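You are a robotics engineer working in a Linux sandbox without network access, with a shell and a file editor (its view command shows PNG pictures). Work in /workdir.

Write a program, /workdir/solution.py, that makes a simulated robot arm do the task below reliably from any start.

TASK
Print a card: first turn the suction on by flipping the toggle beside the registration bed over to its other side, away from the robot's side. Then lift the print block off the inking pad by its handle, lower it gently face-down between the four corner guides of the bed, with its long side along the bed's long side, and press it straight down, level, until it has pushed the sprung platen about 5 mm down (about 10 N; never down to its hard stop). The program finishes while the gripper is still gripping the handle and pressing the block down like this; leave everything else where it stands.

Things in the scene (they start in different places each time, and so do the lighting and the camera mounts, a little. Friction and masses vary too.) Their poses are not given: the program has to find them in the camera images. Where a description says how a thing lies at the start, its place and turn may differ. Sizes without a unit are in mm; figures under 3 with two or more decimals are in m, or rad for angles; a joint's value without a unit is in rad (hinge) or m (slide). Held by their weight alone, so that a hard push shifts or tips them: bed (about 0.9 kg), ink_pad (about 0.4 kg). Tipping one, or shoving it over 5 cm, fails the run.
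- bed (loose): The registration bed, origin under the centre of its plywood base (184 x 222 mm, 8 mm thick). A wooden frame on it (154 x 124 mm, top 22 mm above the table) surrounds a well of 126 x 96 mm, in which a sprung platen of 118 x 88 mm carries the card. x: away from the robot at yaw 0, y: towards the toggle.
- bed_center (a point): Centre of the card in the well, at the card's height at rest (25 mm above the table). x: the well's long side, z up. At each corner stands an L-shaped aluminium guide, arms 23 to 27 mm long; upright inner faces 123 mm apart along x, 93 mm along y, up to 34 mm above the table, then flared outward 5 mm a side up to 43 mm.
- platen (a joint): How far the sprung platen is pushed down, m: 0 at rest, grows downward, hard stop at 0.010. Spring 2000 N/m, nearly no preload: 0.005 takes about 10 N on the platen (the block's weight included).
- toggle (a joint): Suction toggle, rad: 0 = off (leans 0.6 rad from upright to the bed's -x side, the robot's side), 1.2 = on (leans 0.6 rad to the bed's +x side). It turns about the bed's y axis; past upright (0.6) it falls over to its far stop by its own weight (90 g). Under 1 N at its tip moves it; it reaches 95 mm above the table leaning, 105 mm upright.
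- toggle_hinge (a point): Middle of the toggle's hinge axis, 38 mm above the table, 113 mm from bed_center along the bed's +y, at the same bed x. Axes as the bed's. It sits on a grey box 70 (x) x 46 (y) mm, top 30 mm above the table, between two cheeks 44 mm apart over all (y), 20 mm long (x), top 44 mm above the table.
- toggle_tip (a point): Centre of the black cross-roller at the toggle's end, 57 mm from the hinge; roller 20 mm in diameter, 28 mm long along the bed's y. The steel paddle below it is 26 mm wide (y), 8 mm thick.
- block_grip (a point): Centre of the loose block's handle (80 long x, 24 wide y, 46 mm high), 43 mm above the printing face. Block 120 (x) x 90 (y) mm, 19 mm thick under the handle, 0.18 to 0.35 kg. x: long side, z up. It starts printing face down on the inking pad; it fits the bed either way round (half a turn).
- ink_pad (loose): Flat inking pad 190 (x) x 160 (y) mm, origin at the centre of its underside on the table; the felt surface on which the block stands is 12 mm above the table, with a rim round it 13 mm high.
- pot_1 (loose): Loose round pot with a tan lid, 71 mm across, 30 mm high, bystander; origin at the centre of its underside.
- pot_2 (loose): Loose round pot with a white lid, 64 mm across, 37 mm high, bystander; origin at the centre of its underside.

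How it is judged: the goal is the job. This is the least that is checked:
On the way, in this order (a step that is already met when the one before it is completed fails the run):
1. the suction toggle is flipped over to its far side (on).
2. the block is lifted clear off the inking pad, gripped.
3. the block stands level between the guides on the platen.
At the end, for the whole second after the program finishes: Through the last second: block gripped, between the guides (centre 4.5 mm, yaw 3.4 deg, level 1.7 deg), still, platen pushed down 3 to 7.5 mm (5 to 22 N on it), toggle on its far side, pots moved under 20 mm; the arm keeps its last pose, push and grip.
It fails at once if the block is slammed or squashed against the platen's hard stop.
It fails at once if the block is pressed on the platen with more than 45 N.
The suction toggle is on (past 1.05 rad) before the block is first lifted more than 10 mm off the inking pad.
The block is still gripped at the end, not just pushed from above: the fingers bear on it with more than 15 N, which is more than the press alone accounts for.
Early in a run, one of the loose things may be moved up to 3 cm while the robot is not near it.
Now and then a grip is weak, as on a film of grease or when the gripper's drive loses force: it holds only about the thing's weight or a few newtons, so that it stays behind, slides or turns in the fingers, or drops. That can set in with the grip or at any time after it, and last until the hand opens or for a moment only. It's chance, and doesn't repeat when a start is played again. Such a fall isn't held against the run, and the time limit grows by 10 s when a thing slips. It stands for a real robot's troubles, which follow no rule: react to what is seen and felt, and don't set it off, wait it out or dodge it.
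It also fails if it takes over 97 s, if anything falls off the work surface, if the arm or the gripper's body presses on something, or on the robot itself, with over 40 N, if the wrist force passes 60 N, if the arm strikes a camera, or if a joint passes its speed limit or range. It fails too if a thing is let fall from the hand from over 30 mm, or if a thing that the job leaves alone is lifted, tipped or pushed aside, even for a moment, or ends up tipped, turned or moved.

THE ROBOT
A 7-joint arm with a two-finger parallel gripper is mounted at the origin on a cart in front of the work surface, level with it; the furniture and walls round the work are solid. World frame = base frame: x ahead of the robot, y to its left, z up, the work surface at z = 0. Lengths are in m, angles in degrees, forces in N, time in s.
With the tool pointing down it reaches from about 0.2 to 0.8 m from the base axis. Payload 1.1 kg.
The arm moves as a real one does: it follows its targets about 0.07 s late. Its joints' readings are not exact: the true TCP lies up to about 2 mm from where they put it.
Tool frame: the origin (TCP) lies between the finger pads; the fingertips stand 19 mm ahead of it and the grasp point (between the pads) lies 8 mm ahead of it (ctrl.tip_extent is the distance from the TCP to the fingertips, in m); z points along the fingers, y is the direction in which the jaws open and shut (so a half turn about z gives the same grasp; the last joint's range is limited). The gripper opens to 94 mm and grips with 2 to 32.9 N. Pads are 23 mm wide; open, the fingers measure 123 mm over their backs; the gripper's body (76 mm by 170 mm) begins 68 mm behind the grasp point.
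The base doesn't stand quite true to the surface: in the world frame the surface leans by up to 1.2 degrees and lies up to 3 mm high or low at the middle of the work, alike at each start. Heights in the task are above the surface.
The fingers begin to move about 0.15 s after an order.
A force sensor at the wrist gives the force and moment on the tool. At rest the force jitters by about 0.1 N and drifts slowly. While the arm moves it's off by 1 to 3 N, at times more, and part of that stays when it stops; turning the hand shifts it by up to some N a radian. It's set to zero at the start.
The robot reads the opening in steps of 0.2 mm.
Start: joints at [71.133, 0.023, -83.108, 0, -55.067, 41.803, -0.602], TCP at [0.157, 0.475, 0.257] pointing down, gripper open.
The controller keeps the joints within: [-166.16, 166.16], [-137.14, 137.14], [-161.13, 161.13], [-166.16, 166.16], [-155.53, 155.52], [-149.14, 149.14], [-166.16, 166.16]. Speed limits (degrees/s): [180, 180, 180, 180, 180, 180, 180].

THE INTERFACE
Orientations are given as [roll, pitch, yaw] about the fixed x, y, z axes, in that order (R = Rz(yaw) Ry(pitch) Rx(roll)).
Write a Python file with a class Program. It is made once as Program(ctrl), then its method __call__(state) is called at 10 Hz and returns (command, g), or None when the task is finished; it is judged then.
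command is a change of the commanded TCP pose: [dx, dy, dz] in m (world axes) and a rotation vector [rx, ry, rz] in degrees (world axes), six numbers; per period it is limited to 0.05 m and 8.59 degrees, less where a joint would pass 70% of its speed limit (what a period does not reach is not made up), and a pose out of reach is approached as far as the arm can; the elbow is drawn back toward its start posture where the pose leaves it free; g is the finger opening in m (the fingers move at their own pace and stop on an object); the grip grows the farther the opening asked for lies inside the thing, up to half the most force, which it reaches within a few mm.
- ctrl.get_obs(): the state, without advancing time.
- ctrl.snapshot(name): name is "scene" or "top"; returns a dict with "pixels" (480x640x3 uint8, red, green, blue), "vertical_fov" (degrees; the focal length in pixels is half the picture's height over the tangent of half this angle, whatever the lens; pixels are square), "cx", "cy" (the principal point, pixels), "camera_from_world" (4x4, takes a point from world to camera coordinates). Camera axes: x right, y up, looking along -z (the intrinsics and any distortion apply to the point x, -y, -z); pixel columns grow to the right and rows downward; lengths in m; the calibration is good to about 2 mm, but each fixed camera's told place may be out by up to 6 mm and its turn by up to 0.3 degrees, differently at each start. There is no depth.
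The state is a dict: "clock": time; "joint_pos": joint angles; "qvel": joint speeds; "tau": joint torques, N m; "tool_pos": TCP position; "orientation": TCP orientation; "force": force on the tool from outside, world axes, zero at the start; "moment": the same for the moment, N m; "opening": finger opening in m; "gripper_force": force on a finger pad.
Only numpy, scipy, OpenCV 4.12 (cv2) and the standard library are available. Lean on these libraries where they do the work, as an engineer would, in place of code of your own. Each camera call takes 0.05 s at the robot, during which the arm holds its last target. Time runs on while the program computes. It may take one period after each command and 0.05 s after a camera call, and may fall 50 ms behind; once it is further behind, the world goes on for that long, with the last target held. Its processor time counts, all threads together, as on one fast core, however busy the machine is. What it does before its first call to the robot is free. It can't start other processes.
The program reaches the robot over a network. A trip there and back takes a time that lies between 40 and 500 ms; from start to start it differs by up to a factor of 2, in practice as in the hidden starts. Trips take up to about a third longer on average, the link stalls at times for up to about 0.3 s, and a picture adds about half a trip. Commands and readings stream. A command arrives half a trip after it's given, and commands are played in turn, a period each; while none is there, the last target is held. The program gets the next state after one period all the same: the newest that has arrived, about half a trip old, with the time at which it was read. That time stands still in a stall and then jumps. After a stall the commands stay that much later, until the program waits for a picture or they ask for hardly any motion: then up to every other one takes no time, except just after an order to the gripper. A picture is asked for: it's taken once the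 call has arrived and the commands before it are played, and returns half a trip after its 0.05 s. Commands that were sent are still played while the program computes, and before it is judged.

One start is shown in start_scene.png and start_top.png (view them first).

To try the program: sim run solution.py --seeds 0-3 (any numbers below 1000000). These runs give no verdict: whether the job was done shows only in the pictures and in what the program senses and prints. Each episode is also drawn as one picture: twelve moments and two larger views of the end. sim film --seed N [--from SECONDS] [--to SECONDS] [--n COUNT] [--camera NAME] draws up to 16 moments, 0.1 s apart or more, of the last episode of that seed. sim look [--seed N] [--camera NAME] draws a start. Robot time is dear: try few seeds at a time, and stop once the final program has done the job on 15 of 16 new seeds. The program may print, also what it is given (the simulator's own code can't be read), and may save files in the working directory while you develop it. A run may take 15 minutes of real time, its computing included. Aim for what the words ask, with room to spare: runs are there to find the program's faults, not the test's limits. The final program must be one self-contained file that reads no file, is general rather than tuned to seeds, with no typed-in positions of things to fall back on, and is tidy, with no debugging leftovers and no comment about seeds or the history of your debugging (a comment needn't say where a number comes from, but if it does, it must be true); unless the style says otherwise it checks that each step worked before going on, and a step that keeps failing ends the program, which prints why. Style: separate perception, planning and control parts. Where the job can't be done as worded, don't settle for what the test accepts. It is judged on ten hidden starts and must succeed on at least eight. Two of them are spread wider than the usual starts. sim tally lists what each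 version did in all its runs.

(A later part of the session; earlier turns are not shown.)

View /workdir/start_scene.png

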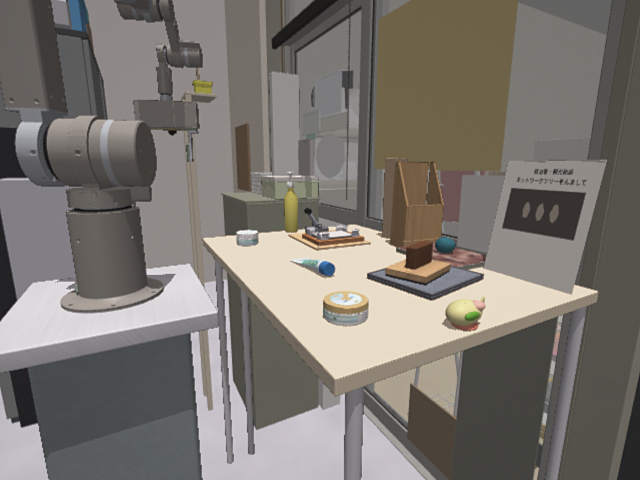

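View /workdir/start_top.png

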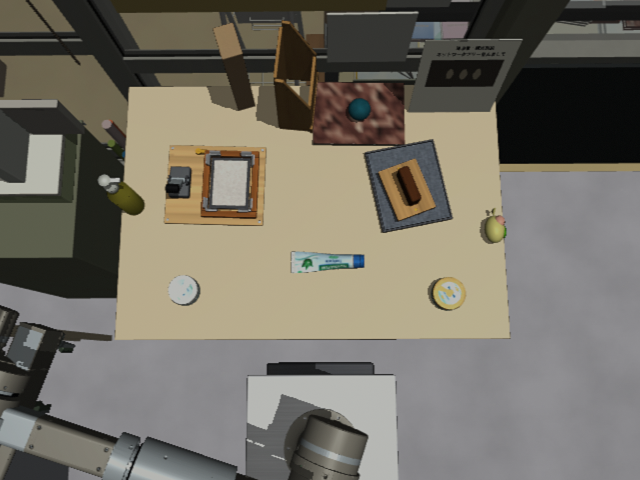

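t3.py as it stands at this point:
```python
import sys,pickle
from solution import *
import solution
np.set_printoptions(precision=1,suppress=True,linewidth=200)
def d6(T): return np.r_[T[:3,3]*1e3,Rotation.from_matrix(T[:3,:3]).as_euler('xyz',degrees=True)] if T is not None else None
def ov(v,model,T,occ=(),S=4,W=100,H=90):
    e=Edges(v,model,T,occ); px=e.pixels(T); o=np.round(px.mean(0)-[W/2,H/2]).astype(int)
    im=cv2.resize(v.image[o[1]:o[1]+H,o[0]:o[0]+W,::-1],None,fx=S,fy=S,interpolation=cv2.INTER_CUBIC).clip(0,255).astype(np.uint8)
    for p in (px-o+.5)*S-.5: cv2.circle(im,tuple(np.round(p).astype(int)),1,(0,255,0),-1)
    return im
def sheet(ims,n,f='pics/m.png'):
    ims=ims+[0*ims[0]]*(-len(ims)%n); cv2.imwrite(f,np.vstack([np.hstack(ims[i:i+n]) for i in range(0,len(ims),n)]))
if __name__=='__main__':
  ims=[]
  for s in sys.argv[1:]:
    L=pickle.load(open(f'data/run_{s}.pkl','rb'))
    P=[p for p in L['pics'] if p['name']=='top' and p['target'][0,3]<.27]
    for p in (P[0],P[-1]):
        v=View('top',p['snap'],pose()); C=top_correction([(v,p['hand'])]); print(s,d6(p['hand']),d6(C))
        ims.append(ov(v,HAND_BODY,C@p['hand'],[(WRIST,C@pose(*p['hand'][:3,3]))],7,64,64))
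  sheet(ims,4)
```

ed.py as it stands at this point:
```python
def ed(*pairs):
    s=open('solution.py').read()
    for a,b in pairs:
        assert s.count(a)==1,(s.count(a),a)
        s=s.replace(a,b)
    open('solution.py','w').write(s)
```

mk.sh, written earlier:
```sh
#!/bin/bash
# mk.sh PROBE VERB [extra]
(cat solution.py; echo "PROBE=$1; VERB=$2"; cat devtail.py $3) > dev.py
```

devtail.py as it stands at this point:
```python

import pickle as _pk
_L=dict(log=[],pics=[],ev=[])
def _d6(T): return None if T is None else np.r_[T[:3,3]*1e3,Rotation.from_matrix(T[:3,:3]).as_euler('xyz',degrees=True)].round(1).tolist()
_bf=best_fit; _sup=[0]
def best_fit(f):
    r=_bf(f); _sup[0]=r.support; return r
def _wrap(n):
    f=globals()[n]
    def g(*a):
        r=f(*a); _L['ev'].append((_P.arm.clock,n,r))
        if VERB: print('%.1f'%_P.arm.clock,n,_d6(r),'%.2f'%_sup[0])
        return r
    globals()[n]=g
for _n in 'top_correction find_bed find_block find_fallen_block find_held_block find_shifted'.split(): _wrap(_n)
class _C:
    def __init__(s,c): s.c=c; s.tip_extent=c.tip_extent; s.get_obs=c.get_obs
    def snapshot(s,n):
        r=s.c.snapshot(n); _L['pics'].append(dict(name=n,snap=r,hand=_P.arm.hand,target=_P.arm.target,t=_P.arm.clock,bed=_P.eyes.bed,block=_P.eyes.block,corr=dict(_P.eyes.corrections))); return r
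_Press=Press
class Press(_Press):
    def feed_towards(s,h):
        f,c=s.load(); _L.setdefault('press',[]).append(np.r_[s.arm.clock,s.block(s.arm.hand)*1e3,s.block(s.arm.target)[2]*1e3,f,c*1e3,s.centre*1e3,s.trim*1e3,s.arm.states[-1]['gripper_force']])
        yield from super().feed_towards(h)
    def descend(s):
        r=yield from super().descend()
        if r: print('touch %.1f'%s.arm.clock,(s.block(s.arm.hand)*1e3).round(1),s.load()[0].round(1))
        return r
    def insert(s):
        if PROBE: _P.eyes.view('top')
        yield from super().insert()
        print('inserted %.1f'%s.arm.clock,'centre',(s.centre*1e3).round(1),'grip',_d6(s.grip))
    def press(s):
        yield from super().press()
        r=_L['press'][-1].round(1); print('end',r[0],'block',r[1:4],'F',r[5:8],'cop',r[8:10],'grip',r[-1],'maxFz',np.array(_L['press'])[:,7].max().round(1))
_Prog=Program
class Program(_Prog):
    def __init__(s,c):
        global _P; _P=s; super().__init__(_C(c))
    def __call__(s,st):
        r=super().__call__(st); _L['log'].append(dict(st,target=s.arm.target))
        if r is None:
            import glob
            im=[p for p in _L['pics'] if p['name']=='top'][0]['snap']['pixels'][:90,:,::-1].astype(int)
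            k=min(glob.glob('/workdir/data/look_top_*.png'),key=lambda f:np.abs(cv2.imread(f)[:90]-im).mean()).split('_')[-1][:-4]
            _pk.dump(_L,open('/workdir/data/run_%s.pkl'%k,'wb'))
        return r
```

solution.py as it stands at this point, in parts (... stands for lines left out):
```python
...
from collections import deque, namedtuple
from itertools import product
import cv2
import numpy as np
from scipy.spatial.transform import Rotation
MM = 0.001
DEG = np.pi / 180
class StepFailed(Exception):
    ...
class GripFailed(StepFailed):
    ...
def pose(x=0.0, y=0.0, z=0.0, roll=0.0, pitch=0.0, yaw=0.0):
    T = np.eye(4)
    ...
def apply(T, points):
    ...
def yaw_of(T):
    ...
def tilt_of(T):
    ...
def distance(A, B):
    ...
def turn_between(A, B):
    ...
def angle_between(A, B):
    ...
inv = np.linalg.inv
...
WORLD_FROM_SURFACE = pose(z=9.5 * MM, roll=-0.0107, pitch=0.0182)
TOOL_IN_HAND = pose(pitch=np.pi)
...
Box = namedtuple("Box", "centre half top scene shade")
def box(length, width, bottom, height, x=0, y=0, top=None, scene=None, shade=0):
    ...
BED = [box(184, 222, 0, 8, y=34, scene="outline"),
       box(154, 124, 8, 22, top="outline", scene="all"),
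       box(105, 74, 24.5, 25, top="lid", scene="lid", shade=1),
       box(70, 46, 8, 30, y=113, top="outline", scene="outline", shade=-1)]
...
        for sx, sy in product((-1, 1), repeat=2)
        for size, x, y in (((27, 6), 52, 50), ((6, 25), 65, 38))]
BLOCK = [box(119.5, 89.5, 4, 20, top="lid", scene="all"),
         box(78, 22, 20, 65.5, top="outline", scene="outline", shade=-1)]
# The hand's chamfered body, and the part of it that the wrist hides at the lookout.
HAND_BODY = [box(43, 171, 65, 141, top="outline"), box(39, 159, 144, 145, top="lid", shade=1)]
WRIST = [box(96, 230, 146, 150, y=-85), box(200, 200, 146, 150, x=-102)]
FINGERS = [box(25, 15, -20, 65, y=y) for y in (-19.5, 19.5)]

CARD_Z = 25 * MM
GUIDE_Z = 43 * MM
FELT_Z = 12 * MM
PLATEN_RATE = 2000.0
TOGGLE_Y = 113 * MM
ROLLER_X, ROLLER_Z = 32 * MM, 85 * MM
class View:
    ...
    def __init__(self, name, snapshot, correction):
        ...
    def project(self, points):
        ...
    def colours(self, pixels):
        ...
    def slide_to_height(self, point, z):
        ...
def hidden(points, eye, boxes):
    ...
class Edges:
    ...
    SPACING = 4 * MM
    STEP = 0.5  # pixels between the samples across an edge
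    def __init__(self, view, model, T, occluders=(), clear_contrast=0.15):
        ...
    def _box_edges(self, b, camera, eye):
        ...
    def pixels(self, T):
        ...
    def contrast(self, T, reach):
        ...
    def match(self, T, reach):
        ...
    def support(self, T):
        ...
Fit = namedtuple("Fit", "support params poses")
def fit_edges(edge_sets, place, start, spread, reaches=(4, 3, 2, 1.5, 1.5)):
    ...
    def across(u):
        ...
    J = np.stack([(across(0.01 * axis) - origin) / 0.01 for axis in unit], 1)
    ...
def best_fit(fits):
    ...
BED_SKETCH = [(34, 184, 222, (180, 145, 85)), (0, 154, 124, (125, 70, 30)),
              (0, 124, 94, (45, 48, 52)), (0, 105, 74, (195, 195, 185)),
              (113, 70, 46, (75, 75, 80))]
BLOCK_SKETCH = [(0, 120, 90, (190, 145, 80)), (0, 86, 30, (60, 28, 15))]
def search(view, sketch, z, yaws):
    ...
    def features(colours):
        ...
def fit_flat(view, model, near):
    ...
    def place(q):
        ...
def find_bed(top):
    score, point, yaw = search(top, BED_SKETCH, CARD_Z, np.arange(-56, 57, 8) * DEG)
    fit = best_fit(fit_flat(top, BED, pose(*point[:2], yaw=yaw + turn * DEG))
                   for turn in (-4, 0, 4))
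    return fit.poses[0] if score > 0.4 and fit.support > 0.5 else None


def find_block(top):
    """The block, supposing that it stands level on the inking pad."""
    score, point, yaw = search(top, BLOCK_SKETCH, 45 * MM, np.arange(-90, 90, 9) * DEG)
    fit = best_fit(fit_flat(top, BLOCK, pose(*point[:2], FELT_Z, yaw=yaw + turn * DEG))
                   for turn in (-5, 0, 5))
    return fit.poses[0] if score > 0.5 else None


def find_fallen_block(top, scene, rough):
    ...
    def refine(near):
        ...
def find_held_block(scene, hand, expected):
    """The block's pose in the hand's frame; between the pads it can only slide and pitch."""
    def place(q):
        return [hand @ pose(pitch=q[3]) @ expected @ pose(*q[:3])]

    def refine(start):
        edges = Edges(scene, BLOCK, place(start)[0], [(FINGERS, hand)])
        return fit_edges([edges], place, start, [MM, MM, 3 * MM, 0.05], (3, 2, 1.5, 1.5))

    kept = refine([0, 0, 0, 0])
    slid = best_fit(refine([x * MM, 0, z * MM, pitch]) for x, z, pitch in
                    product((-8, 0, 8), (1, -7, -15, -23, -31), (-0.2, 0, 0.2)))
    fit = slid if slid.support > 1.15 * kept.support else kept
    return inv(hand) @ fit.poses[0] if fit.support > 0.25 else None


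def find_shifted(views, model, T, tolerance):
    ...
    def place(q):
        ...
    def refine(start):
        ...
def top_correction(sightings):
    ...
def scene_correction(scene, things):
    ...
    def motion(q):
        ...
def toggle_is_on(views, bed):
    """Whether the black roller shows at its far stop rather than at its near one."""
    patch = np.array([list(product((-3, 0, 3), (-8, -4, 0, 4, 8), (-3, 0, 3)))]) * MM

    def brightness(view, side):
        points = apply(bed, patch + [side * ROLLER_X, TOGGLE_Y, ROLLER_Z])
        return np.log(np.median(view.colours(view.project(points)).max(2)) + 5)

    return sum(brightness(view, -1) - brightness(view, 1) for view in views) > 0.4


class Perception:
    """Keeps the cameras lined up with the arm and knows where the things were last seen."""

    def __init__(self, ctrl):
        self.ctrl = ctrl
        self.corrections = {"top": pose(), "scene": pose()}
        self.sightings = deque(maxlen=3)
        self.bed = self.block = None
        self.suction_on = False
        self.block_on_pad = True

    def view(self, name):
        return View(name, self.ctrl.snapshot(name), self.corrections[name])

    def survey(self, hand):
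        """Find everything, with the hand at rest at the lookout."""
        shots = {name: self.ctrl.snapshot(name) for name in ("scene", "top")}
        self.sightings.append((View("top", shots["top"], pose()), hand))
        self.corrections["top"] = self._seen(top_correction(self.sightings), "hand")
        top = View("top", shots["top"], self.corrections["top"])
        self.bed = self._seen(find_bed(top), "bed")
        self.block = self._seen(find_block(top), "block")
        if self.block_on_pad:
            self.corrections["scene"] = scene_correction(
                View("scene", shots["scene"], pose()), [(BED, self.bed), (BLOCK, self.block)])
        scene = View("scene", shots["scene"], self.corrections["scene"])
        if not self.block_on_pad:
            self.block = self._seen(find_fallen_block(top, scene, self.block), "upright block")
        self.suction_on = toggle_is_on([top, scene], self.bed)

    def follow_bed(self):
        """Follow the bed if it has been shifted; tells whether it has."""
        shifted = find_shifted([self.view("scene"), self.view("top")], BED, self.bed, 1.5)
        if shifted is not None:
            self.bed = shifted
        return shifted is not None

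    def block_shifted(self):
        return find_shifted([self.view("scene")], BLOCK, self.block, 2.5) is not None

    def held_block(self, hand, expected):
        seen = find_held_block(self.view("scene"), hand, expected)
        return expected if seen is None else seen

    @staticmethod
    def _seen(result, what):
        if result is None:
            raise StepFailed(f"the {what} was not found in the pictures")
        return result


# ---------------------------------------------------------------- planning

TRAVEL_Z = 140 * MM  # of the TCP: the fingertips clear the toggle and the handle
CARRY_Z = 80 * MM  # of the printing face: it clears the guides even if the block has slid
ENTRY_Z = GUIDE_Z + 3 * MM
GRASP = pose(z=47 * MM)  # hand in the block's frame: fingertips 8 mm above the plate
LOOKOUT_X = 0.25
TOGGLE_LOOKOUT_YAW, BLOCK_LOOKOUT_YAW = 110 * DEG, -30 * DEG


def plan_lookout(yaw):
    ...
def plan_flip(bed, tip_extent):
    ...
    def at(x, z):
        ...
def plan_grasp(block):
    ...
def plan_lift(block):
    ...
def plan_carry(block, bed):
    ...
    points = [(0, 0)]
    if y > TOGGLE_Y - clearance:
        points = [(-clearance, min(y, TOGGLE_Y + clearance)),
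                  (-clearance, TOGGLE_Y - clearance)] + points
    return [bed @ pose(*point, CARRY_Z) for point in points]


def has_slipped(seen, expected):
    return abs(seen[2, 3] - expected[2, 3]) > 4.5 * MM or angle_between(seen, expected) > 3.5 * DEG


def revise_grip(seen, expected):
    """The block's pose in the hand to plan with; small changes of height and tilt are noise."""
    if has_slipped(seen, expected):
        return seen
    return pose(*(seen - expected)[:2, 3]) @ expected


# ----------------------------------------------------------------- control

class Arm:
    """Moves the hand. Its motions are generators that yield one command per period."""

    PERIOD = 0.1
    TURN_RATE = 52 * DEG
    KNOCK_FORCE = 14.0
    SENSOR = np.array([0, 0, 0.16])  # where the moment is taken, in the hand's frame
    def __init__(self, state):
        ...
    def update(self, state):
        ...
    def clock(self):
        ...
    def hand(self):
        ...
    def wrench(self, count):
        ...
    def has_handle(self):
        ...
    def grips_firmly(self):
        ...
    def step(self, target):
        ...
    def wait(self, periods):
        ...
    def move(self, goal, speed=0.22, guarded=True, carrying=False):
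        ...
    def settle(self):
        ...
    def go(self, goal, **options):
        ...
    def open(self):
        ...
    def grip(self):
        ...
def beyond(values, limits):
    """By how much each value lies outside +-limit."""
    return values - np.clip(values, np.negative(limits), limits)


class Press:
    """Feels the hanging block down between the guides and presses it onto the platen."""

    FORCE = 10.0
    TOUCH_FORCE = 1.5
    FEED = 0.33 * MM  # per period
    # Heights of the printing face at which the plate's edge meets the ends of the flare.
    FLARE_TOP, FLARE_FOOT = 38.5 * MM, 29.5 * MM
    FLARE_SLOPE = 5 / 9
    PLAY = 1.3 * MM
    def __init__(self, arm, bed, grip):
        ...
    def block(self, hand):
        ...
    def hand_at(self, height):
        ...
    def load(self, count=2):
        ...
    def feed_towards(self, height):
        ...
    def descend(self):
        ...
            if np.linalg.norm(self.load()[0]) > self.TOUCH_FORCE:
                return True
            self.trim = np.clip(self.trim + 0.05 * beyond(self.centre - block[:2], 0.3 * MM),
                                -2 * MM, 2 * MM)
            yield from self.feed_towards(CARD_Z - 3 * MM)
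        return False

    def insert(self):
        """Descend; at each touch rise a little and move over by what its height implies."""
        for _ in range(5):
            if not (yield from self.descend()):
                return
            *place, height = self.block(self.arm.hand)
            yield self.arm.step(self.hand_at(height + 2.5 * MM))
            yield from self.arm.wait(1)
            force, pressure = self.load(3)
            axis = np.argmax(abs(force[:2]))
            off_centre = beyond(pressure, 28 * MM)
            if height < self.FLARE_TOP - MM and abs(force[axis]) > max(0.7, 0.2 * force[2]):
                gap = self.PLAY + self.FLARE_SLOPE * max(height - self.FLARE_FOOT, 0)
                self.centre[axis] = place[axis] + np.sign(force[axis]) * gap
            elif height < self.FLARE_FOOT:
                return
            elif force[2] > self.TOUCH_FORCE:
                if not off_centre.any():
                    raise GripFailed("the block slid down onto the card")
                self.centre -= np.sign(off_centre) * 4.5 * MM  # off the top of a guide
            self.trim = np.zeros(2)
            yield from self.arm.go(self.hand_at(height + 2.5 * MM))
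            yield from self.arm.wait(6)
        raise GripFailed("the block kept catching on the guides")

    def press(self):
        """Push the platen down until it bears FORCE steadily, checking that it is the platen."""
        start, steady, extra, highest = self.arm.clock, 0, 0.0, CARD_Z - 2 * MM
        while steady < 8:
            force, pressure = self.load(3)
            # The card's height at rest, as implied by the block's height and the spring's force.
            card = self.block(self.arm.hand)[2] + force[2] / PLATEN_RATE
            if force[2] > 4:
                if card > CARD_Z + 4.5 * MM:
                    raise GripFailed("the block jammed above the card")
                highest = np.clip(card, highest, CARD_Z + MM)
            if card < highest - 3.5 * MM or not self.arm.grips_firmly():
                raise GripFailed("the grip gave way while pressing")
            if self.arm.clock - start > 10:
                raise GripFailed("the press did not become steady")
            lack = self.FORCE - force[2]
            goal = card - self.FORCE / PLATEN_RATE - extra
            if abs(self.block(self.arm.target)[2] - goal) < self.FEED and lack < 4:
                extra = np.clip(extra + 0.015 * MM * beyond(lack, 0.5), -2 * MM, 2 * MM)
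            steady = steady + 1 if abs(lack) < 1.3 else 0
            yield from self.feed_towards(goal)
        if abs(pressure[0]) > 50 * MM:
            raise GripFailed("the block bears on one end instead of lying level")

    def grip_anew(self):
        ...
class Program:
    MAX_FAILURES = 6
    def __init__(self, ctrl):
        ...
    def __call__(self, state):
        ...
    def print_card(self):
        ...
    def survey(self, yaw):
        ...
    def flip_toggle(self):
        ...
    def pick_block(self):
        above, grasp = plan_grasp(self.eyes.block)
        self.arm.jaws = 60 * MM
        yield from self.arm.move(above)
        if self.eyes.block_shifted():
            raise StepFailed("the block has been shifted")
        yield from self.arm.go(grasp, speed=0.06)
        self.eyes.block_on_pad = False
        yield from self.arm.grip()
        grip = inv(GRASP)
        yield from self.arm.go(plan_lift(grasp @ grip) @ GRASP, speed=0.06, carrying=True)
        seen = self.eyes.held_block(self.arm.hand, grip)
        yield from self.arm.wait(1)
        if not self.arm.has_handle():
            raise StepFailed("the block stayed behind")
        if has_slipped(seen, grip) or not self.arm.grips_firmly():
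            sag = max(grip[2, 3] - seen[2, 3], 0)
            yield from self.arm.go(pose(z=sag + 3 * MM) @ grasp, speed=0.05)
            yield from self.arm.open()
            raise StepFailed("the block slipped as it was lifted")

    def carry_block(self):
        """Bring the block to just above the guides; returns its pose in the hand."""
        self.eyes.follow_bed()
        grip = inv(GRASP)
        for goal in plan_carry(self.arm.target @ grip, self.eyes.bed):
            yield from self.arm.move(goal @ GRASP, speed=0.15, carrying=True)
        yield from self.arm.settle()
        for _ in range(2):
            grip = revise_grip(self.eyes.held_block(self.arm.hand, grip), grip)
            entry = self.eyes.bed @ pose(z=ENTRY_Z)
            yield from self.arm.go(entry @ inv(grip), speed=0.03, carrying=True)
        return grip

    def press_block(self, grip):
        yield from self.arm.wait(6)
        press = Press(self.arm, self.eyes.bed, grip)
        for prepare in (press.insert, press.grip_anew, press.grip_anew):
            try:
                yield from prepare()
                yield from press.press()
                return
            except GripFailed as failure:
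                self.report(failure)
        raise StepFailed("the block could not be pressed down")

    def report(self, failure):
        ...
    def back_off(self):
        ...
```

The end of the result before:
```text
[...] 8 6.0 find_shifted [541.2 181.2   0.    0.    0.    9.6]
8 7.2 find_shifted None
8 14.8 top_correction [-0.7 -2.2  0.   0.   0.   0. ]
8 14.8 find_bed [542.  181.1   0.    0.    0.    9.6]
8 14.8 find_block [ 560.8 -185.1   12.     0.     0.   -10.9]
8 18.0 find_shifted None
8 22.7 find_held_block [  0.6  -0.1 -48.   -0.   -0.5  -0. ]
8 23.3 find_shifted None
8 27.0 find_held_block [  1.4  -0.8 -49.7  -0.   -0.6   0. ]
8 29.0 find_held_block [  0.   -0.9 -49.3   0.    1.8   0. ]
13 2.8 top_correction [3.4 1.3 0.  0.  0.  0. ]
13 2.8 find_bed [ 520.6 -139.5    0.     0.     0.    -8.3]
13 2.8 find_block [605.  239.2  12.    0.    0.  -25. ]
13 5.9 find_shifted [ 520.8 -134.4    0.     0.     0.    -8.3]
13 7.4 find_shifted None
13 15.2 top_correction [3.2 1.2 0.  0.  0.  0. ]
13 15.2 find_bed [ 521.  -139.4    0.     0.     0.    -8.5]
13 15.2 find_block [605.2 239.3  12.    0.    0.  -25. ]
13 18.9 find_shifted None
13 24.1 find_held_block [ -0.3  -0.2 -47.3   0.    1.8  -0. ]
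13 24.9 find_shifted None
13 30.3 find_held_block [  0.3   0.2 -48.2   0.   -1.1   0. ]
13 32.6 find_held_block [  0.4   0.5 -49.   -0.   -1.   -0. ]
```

```bash
cd /workdir; cat > t7.py <<'E'
from t3 import *
ims=[]
FORE=[box(400,60,400,450,x=-200),box(100,170,400,450,x=-50,y=0)]
for s in map(int,sys.argv[1:]):
    L=pickle.load(open(f'data/run_{s}.pkl','rb'))
    p=[p for p in L['pics'] if p['name']=='scene'][-1]; q=[p for p in L['pics'] if p['name']=='top'][-1]
    sc=View('scene',p['snap'],p['corr']['scene']); top=View('top',q['snap'],q['corr']['top'])
    H=q['hand']; Ts=[p['hand']@inv(GRASP),H@inv(GRASP)]
    occ=[(FINGERS+HAND_BODY,H),(FORE,pose(*H[:3,3],yaw=np.arctan2(H[1,3],H[0,3])))]
    E=[Edges(sc,BLOCK,Ts[0],[(FINGERS,p['hand'])]),Edges(top,BLOCK,Ts[1],occ)]
    F=[fit_edges(E,lambda u:[T@pose(*u) for T in Ts],[x,y,0],[.003,.003,.003],(2,1.5,1.5)) for x in(-.003,0,.003) for y in(-.003,0,.003)]
    f=best_fit(F); print(s,-f.params*1e3,round(f.support,2),-F[4].params*1e3,len(E[1].points))
    ims+=[ov(top,BLOCK,f.poses[1],occ,5,80,80)]
sheet(ims,5)
E
python3 t7.py 0 4 6 8 13
```

View /workdir/pics/m.png

```text
0 [-2.4  1.7  1.8] 0.66 [-2.2  1.7  1.8] 9
4 [-2.7  2.9  2.8] 0.75 [-2.4  3.   2.7] 7
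6 [-1.   2.   2.7] 0.71 [-1.8  1.6  2.7] 17
8 [-2.2 -0.   2.8] 0.49 [-1.3  0.7  2.7] 17
13 [-2.3 -5.1  1.1] 0.36 [ 0.2 -1.   1.3] 20
```

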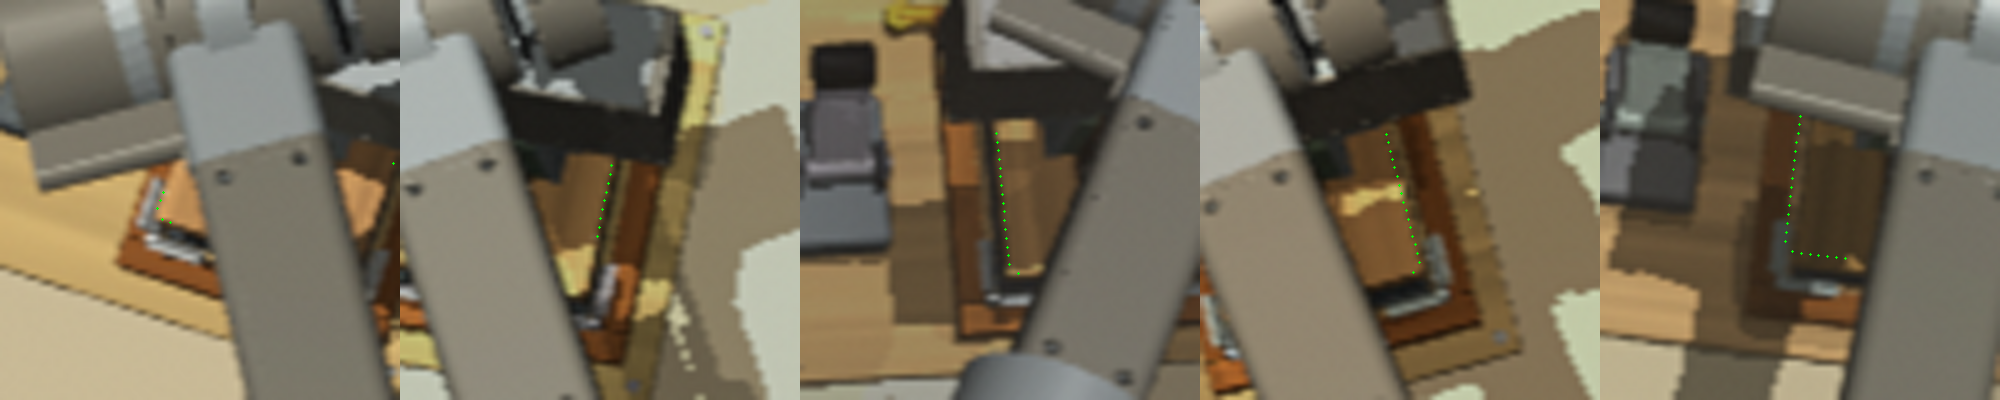

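```bash
cd /workdir; python3 - <<'E'
from ed import ed
s=open('solution.py').read()
def span(a,b): return s[s.index(a):s.index(b)]
ed((span('    def insert(self):','    def press(self):'),'''    def insert(self):
        """Descend; at each touch ease off and move over by what its height and force imply."""
        for _ in range(4):
            if not (yield from self.descend()):
                return
            touch = self.block(self.arm.hand)
            yield self.arm.step(self.hand_at(touch[2] - 0.5 * MM))
            yield from self.arm.wait(2)
            self.correct_centre(touch, *self.load(5))
            yield from self.arm.wait(2)
            if self.block(self.arm.hand)[2] < self.FLARE_FOOT - 1.5 * MM:
                return
            # Stiction makes the hand wander when it reverses, so reverse well clear of the flare.
            self.trim = np.zeros(2)
            yield from self.arm.move(self.hand_at(touch[2] + 12 * MM), speed=0.03)
            yield from self.arm.go(self.hand_at(touch[2] + 3.5 * MM), speed=0.015)
            yield from self.arm.wait(3)
        raise GripFailed("the block kept catching on the guides")

    def correct_centre(self, touch, force, pressure):
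        axis = np.argmax(abs(force[:2]))
        if touch[2] < self.FLARE_TOP - MM and abs(force[axis]) > max(0.7, 0.25 * force[2]):
            away = np.sign(force[:2]) * np.eye(2)[axis]
        else:
            away = -np.sign(beyond(pressure, 28 * MM)) * (force[2] > 0.7)
        if not away.any() and force[2] > self.TOUCH_FORCE and touch[2] > self.FLARE_FOOT:
            raise GripFailed("the block slid down onto the card")
        gap = self.PLAY + self.FLARE_SLOPE * (
            np.clip(touch[2], self.FLARE_FOOT, self.FLARE_TOP) - self.FLARE_FOOT)
        self.centre = np.where(away, touch[:2] + away * gap, self.centre)

'''),
('PLAY = 1.3 * MM','PLAY = 1.0 * MM'),
('''        start, steady, extra, highest = self.arm.clock, 0, 0.0, CARD_Z - 2 * MM
''','''        start, steady, highest = self.arm.clock, 0, CARD_Z - 2 * MM
        extra = 0.7 * MM  # the arm stops this far short of its target
'''),
('0.015 * MM * beyond(lack, 0.5), -2 * MM, 2 * MM','0.03 * MM * beyond(lack, 0.7), -2 * MM, 3 * MM'),
('abs(lack) < 1.3','abs(lack) < 1.8'),
('and lack < 4:','and lack < 6:'),
(span('def revise_grip','# ----------------------------------------------------------------- control'),''),
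(span('def has_slipped','def revise_grip'),''),
(span('        for _ in range(2):\n            grip = revise','    def press_block'),'''        grip = self.eyes.check_grip(self.arm.hand, grip)
        yield from self.arm.go(self.eyes.bed @ pose(z=AIM_Z) @ inv(grip), speed=0.03, carrying=True)
        grip = self.eyes.aim(self.arm.hand, grip)
        yield from self.arm.go(self.eyes.bed @ pose(z=GUIDE_Z) @ inv(grip), speed=0.015,
                               carrying=True)
        return grip

'''),
('ENTRY_Z = GUIDE_Z + 3 * MM','AIM_Z = GUIDE_Z + 7 * MM'),
(span('    def held_block(self','    @staticmethod'),'''    def check_grip(self, hand, grip):
        """The block's pose in the hand: `grip`, unless it is seen to have slipped."""
        return find_held_block(self.view("scene"), hand, grip)

    def aim(self, hand, grip):
        """As check_grip, but also lined up with the bed below as the cameras see both."""
        scene, top = self.view("scene"), self.view("top")
        return align_held_block(top, scene, hand, find_held_block(scene, hand, grip))

'''),
('''    return inv(hand) @ fit.poses[0] if fit.support > 0.25 else None
''','''    slipped = fit.support > 0.25 and (abs(fit.params[2]) > 5 * MM or abs(fit.params[3]) > 3.5 * DEG)
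    return inv(hand) @ fit.poses[0] if slipped else expected


def align_held_block(top, scene, hand, grip):
    """Refine where the held block lies sideways, using the little of it that shows from above."""
    block = hand @ grip
    forearm = pose(*hand[:3, 3], yaw=np.arctan2(hand[1, 3], hand[0, 3]))
    occluders = [(FINGERS + HAND_BODY, hand), (FOREARM, forearm)]
    fit = fit_edges([Edges(view, BLOCK, block, occluders) for view in (top, scene)],
                    lambda q: [block @ pose(*q[:2]), block @ pose(*q)],
                    np.zeros(3), [2 * MM, 2 * MM, 3 * MM], (2, 1.5, 1.5))
    return inv(hand) @ fit.poses[0]
'''),
('''    """The block's pose in the hand's frame; between the pads it can only slide and pitch."""''','''    """The block's pose in the hand's frame: `expected`, unless it has clearly slid or pitched."""'''),
('FINGERS = [','FOREARM = [box(400, 52, 400, 450, x=-200), box(100, 170, 400, 450, x=-50)]\nFINGERS = ['),
('seen = self.eyes.held_block(self.arm.hand, grip)','seen = self.eyes.check_grip(self.arm.hand, grip)'),
('if has_slipped(seen, grip) or not self.arm.grips_firmly():','if not (np.allclose(seen, grip) and self.arm.grips_firmly()):'),
('BED, self.bed, 1.5)','BED, self.bed, 3)'),
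('score > 0.4 and fit.support > 0.5','score > 0.4 and fit.support > 0.4'),
('if score > 0.5 else','if score > 0.4 else'),
)
E
sed -i 's/find_held_block find_shifted/find_held_block align_held_block find_shifted/' devtail.py
./mk.sh 0 0; sim run dev.py --seeds 13,20,25,94,2,5
```

```text
seed 13: ran (44.48 s, 2.34 s of it while the program computed)
  peaks (forces smoothed over 0.04 s; joint_speed as a share of its limit): {'wrist_N': 7.15, 'joint_speed': 0.45}
  printed:
    inserted 39.4 centre [0. 0.] grip [-0.2, 0.5, -47.0, -0.0, 0.0, -0.0]
    end 42.1 block [ 0.2 -0.  20.8] F [-2.3 -0.3  9.5] cop [ -7.4 -15.1] grip 16.5 maxFz 9.5
    Done: the suction is on and the block is pressed onto the card.
seed 20: ran (42.38 s, 2.36 s of it while the program computed)
  peaks (forces smoothed over 0.04 s; joint_speed as a share of its limit): {'wrist_N': 7.07, 'joint_speed': 0.48}
  printed:
    inserted 37.4 centre [0. 0.] grip [1.1, -0.8, -47.0, -0.0, 0.0, 0.0]
    end 40.1 block [ 0.4  0.5 21.1] F [-2.9  2.2  8.9] cop [ 12.2 -14.4] grip 16.4 maxFz 9.0
    Done: the suction is on and the block is pressed onto the card.
seed 25: ran (42.61 s, 2.36 s of it while the program computed)
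  peaks (forces smoothed over 0.04 s; joint_speed as a share of its limit): {'wrist_N': 7.54, 'joint_speed': 0.45}
  printed:
    inserted 37.8 centre [0. 0.] grip [-0.2, -0.7, -47.0, -0.0, 0.0, 0.0]
    end 40.3 block [ 0.1 -0.3 21.5] F [-3.5 -0.5  9.2] cop [22.6 -7.3] grip 16.5 maxFz 9.3
    Done: the suction is on and the block is pressed onto the card.
seed 94: ran (41.98 s, 2.31 s of it while the program computed)
  peaks (forces smoothed over 0.04 s; joint_speed as a share of its limit): {'wrist_N': 7.57, 'joint_speed': 0.45}
  printed:
    inserted 37.2 centre [0. 0.] grip [-0.5, -1.2, -47.0, 0.0, 0.0, 0.0]
    end 39.8 block [ 0.  -0.7 21.3] F [-3.5 -1.4  9. ] cop [17.7 10.3] grip 16.4 maxFz 9.0
    Done: the suction is on and the block is pressed onto the card.
seed 2: ran (40.82 s, 2.33 s of it while the program computed)
  peaks (forces smoothed over 0.04 s; joint_speed as a share of its limit): {'wrist_N': 7.15, 'joint_speed': 0.45}
  printed:
    inserted 36.0 centre [0. 0.] grip [-0.4, 0.3, -47.0, 0.0, 0.0, 0.0]
    end 38.6 block [ 0.4  0.4 21.2] F [-1.   3.2  9.2] cop [-17.5 -12.1] grip 16.4 maxFz 9.2
    Done: the suction is on and the block is pressed onto the card.
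seed 5: ran (41.64 s, 2.3 s of it while the program computed)
  peaks (forces smoothed over 0.04 s; joint_speed as a share of its limit): {'wrist_N': 7.46, 'joint_speed': 0.48}
  printed:
    inserted 36.6 centre [0. 0.] grip [-1.3, -0.3, -47.0, 0.0, 0.0, -0.0]
    end 39.3 block [ 0.1 -0.5 21.2] F [-3.1 -0.4  8.9] cop [ 3.3 -6.7] grip 16.4 maxFz 8.9
    Done: the suction is on and the block is pressed onto the card.
seed 2 drawn, picture: /workdir/pics/film_26_2.png
seed 5 drawn, picture: /workdir/pics/film_26_5.png
seed 13 drawn, picture: /workdir/pics/film_26_13.png
seed 20 drawn, picture: /workdir/pics/film_26_20.png
seed 25 drawn, picture: /workdir/pics/film_26_25.png
seed 94 drawn, picture: /workdir/pics/film_26_94.png
6 run
```

```bash
cd /workdir; sed -i 's/extra = 0.7 \* MM  # the arm stops this far/extra = 1.1 * MM  # the arm stops about this far/' solution.py
cat > fault.py <<'E'

_Prog2=Program
_al=align_held_block
def align_held_block(*a): return pose(*AIM)@_al(*a)
class Program(_Prog2):
    n=None; q=None
    def __call__(s,st):
        if s.n is None: s.n=[None]*len(FAULTS); s.q=deque([st]*(LAG+1),maxlen=LAG+1)
        s.q.append(st); r=super().__call__(s.q[0])
        if r is None or s.eyes.bed is None or s.arm.jaws>0: return r
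        p=(inv(s.eyes.bed)@s.arm.target@inv(GRASP))[:3,3]*1e3
        for i,(cond,g,n) in enumerate(FAULTS):
            if s.n[i] is None and cond(*p) and s.arm.has_handle(): s.n[i]=n; print('FAULT',i,st['clock'],p.round())
            if s.n[i]: s.n[i]-=1; return r[0],g
        return r
E
f(){ echo "FAULTS=$2; LAG=$3; AIM=$4" > cfg.py; cat cfg.py fault.py > x.py; ./mk.sh 0 1 x.py; cp dev.py fault_$1.py; sim run fault_$1.py --seeds $1 | grep -v -e top_corr -e 'find_shifted None' -e find_bed; }
f 0 "[(lambda x,y,z: y>-75 and z>70,.03,5)]" 0 "(0,0)"
f 2 "[(lambda x,y,z: y<100 and z>70,.03,5)]" 0 "(0,0)"
f 7 "[(lambda x,y,z: abs(y)<150 and z>70,.0243,2),(lambda x,y,z: abs(y)<20 and z<23,.0238,20)]" 0 "(0,0)"
f 10 "[]" 3 "(.005,-.004)"
```

```text
seed 0: ran (56.33 s, 2.99 s of it while the program computed)
  peaks (forces smoothed over 0.04 s; joint_speed as a share of its limit): {'wrist_N': 8.15, 'joint_speed': 0.45}
  printed:
    2.9 find_block [570.8, -128.9, 12.0, 0.0, 0.0, 14.5] 0.94
    6.3 find_shifted [529.4, 149.7, 0.0, 0.0, 0.0, -16.7] 0.65
    15.1 find_block [570.9, -128.2, 12.0, 0.0, 0.0, 14.5] 0.94
    23.4 find_held_block [0.0, 0.0, -47.0, 0.0, 0.0, 0.0] 0.44
    FAULT 0 26.325 [ 29. -60.  80.]
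    At 26.9 s: the block slipped out of the fingers.
    30.1 find_block [541.5, 108.4, 12.0, 0.0, 0.0, -8.8] 0.52
    30.1 find_fallen_block [540.2, 104.0, 37.3, -7.6, -8.1, -9.8] 0.71
    37.9 find_held_block [0.0, 0.0, -47.0, 0.0, 0.0, 0.0] 0.55
    40.8 find_held_block [0.0, 0.0, -47.0, 0.0, 0.0, 0.0] 0.53
    42.7 find_held_block [0.0, 0.0, -47.0, 0.0, 0.0, 0.0] 0.63
    42.7 align_held_block [-0.4, -1.0, -47.0, 0.0, 0.0, 0.0] 0.63
    inserted 51.0 centre [0. 0.] grip [-0.4, -1.0, -47.0, 0.0, 0.0, 0.0]
    end 54.2 block [ 0.1  0.7 19.3] F [-3.1  1.5  9.3] cop [ -4.1 -34.7] grip 16.4 maxFz 9.3
    Done: the suction is on and the block is pressed onto the card.
seed 0 drawn, picture: /workdir/pics/film_27_0.png
1 run
seed 2: ran (53.83 s, 3.13 s of it while the program computed)
  peaks (forces smoothed over 0.04 s; joint_speed as a share of its limit): {'wrist_N': 8.35, 'joint_speed': 0.45}
  printed:
    2.8 find_block [536.0, 145.2, 12.0, 0.0, 0.0, 5.4] 0.94
    5.5 find_shifted [552.8, -177.7, 0.0, 0.0, 0.0, 1.6] 0.42
    14.1 find_block [536.4, 145.1, 12.0, 0.0, 0.0, 5.4] 0.94
    21.8 find_held_block [0.0, 0.0, -47.0, 0.0, 0.0, 0.0] 0.68
    FAULT 0 25.05 [-85.  84.  80.]
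    At 25.6 s: the block slipped out of the fingers.
    28.4 find_block [466.8, -103.9, 12.0, 0.0, 0.0, -0.5] 0.37
    28.4 find_fallen_block [464.3, -111.9, 36.0, -15.2, -4.5, -1.0] 0.72
    35.4 find_held_block [0.0, 0.0, -47.0, 0.0, 0.0, 0.0] 0.57
    39.1 find_held_block [0.0, 0.0, -47.0, 0.0, 0.0, 0.0] 0.56
    40.9 find_held_block [0.0, 0.0, -47.0, 0.0, 0.0, 0.0] 0.55
    40.9 align_held_block [-0.3, 0.8, -47.0, -0.0, 0.0, 0.0] 0.55
    inserted 48.4 centre [0. 0.] grip [-0.3, 0.8, -47.0, -0.0, 0.0, 0.0]
    end 51.6 block [ 0.4  0.1 19.3] F [-2.   4.9  9.3] cop [ 13.3 -46.5] grip 16.4 maxFz 9.4
    Done: the suction is on and the block is pressed onto the card.
seed 2 drawn, picture: /workdir/pics/film_28_2.png
1 run
seed 7: ran (41.31 s, 2.12 s of it while the program computed)
  peaks (forces smoothed over 0.04 s; joint_speed as a share of its limit): {'wrist_N': 8.67, 'joint_speed': 0.45}
  printed:
    2.8 find_block [546.2, 237.1, 12.0, 0.0, 0.0, 10.0] 0.92
    5.5 find_shifted [515.4, -182.8, 0.0, 0.0, 0.0, -9.3] 0.52
    14.1 find_block [548.1, 237.6, 12.0, 0.0, 0.0, 10.0] 0.92
    22.1 find_held_block [0.0, 0.0, -47.0, 0.0, 0.0, 0.0] 0.46
    FAULT 0 25.5333 [-85. 142.  80.]
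    27.7 find_held_block [-0.4, 0.0, -79.8, 0.0, 0.3, 0.0] 0.39
    28.6 find_held_block [-0.4, 0.0, -79.8, 0.0, 0.3, 0.0] 0.46
    28.6 align_held_block [1.2, 0.6, -79.8, 0.0, 0.3, 0.0] 0.46
    inserted 36.3 centre [0. 0.] grip [1.2, 0.6, -79.8, 0.0, 0.3, 0.0]
    end 39.2 block [ 0.7 -0.3 20.5] F [1.9 4.4 9.1] cop [-27.9 -33.8] grip 16.4 maxFz 9.1
    Done: the suction is on and the block is pressed onto the card.
seed 7 drawn, picture: /workdir/pics/film_29_7.png
1 run
seed 10: ran (47.53 s, 2.23 s of it while the program computed)
  peaks (forces smoothed over 0.04 s; joint_speed as a share of its limit): {'wrist_N': 9.22, 'joint_speed': 0.45}
  printed:
    2.9 find_block [533.4, -214.3, 12.0, 0.0, 0.0, 9.3] 0.94
    6.2 find_shifted [562.2, 104.0, 0.0, 0.0, 0.0, -12.0] 0.71
    15.5 find_block [532.9, -212.4, 12.0, 0.0, 0.0, 9.3] 0.94
    24.9 find_held_block [0.0, 0.0, -47.0, 0.0, 0.0, 0.0] 0.48
    29.6 find_held_block [0.0, 0.0, -47.0, 0.0, 0.0, 0.0] 0.48
    32.0 find_held_block [0.0, 0.0, -47.0, 0.0, 0.0, 0.0] 0.57
    32.0 align_held_block [0.2, -0.8, -47.0, -0.0, 0.0, 0.0] 0.57
    touch 37.3 [ 0.5  0.2 40.1] [-0.1 -0.5  1.6]
    At 37.6 s: the block slid down onto the card.
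    end 45.0 block [ 0.6 -0.5 21.3] F [ 1.  -4.9 10.1] cop [-15.6   4.2] grip 16.5 maxFz 10.1
    Done: the suction is on and the block is pressed onto the card.
seed 10 drawn, picture: /workdir/pics/film_30_10.png
1 run
```

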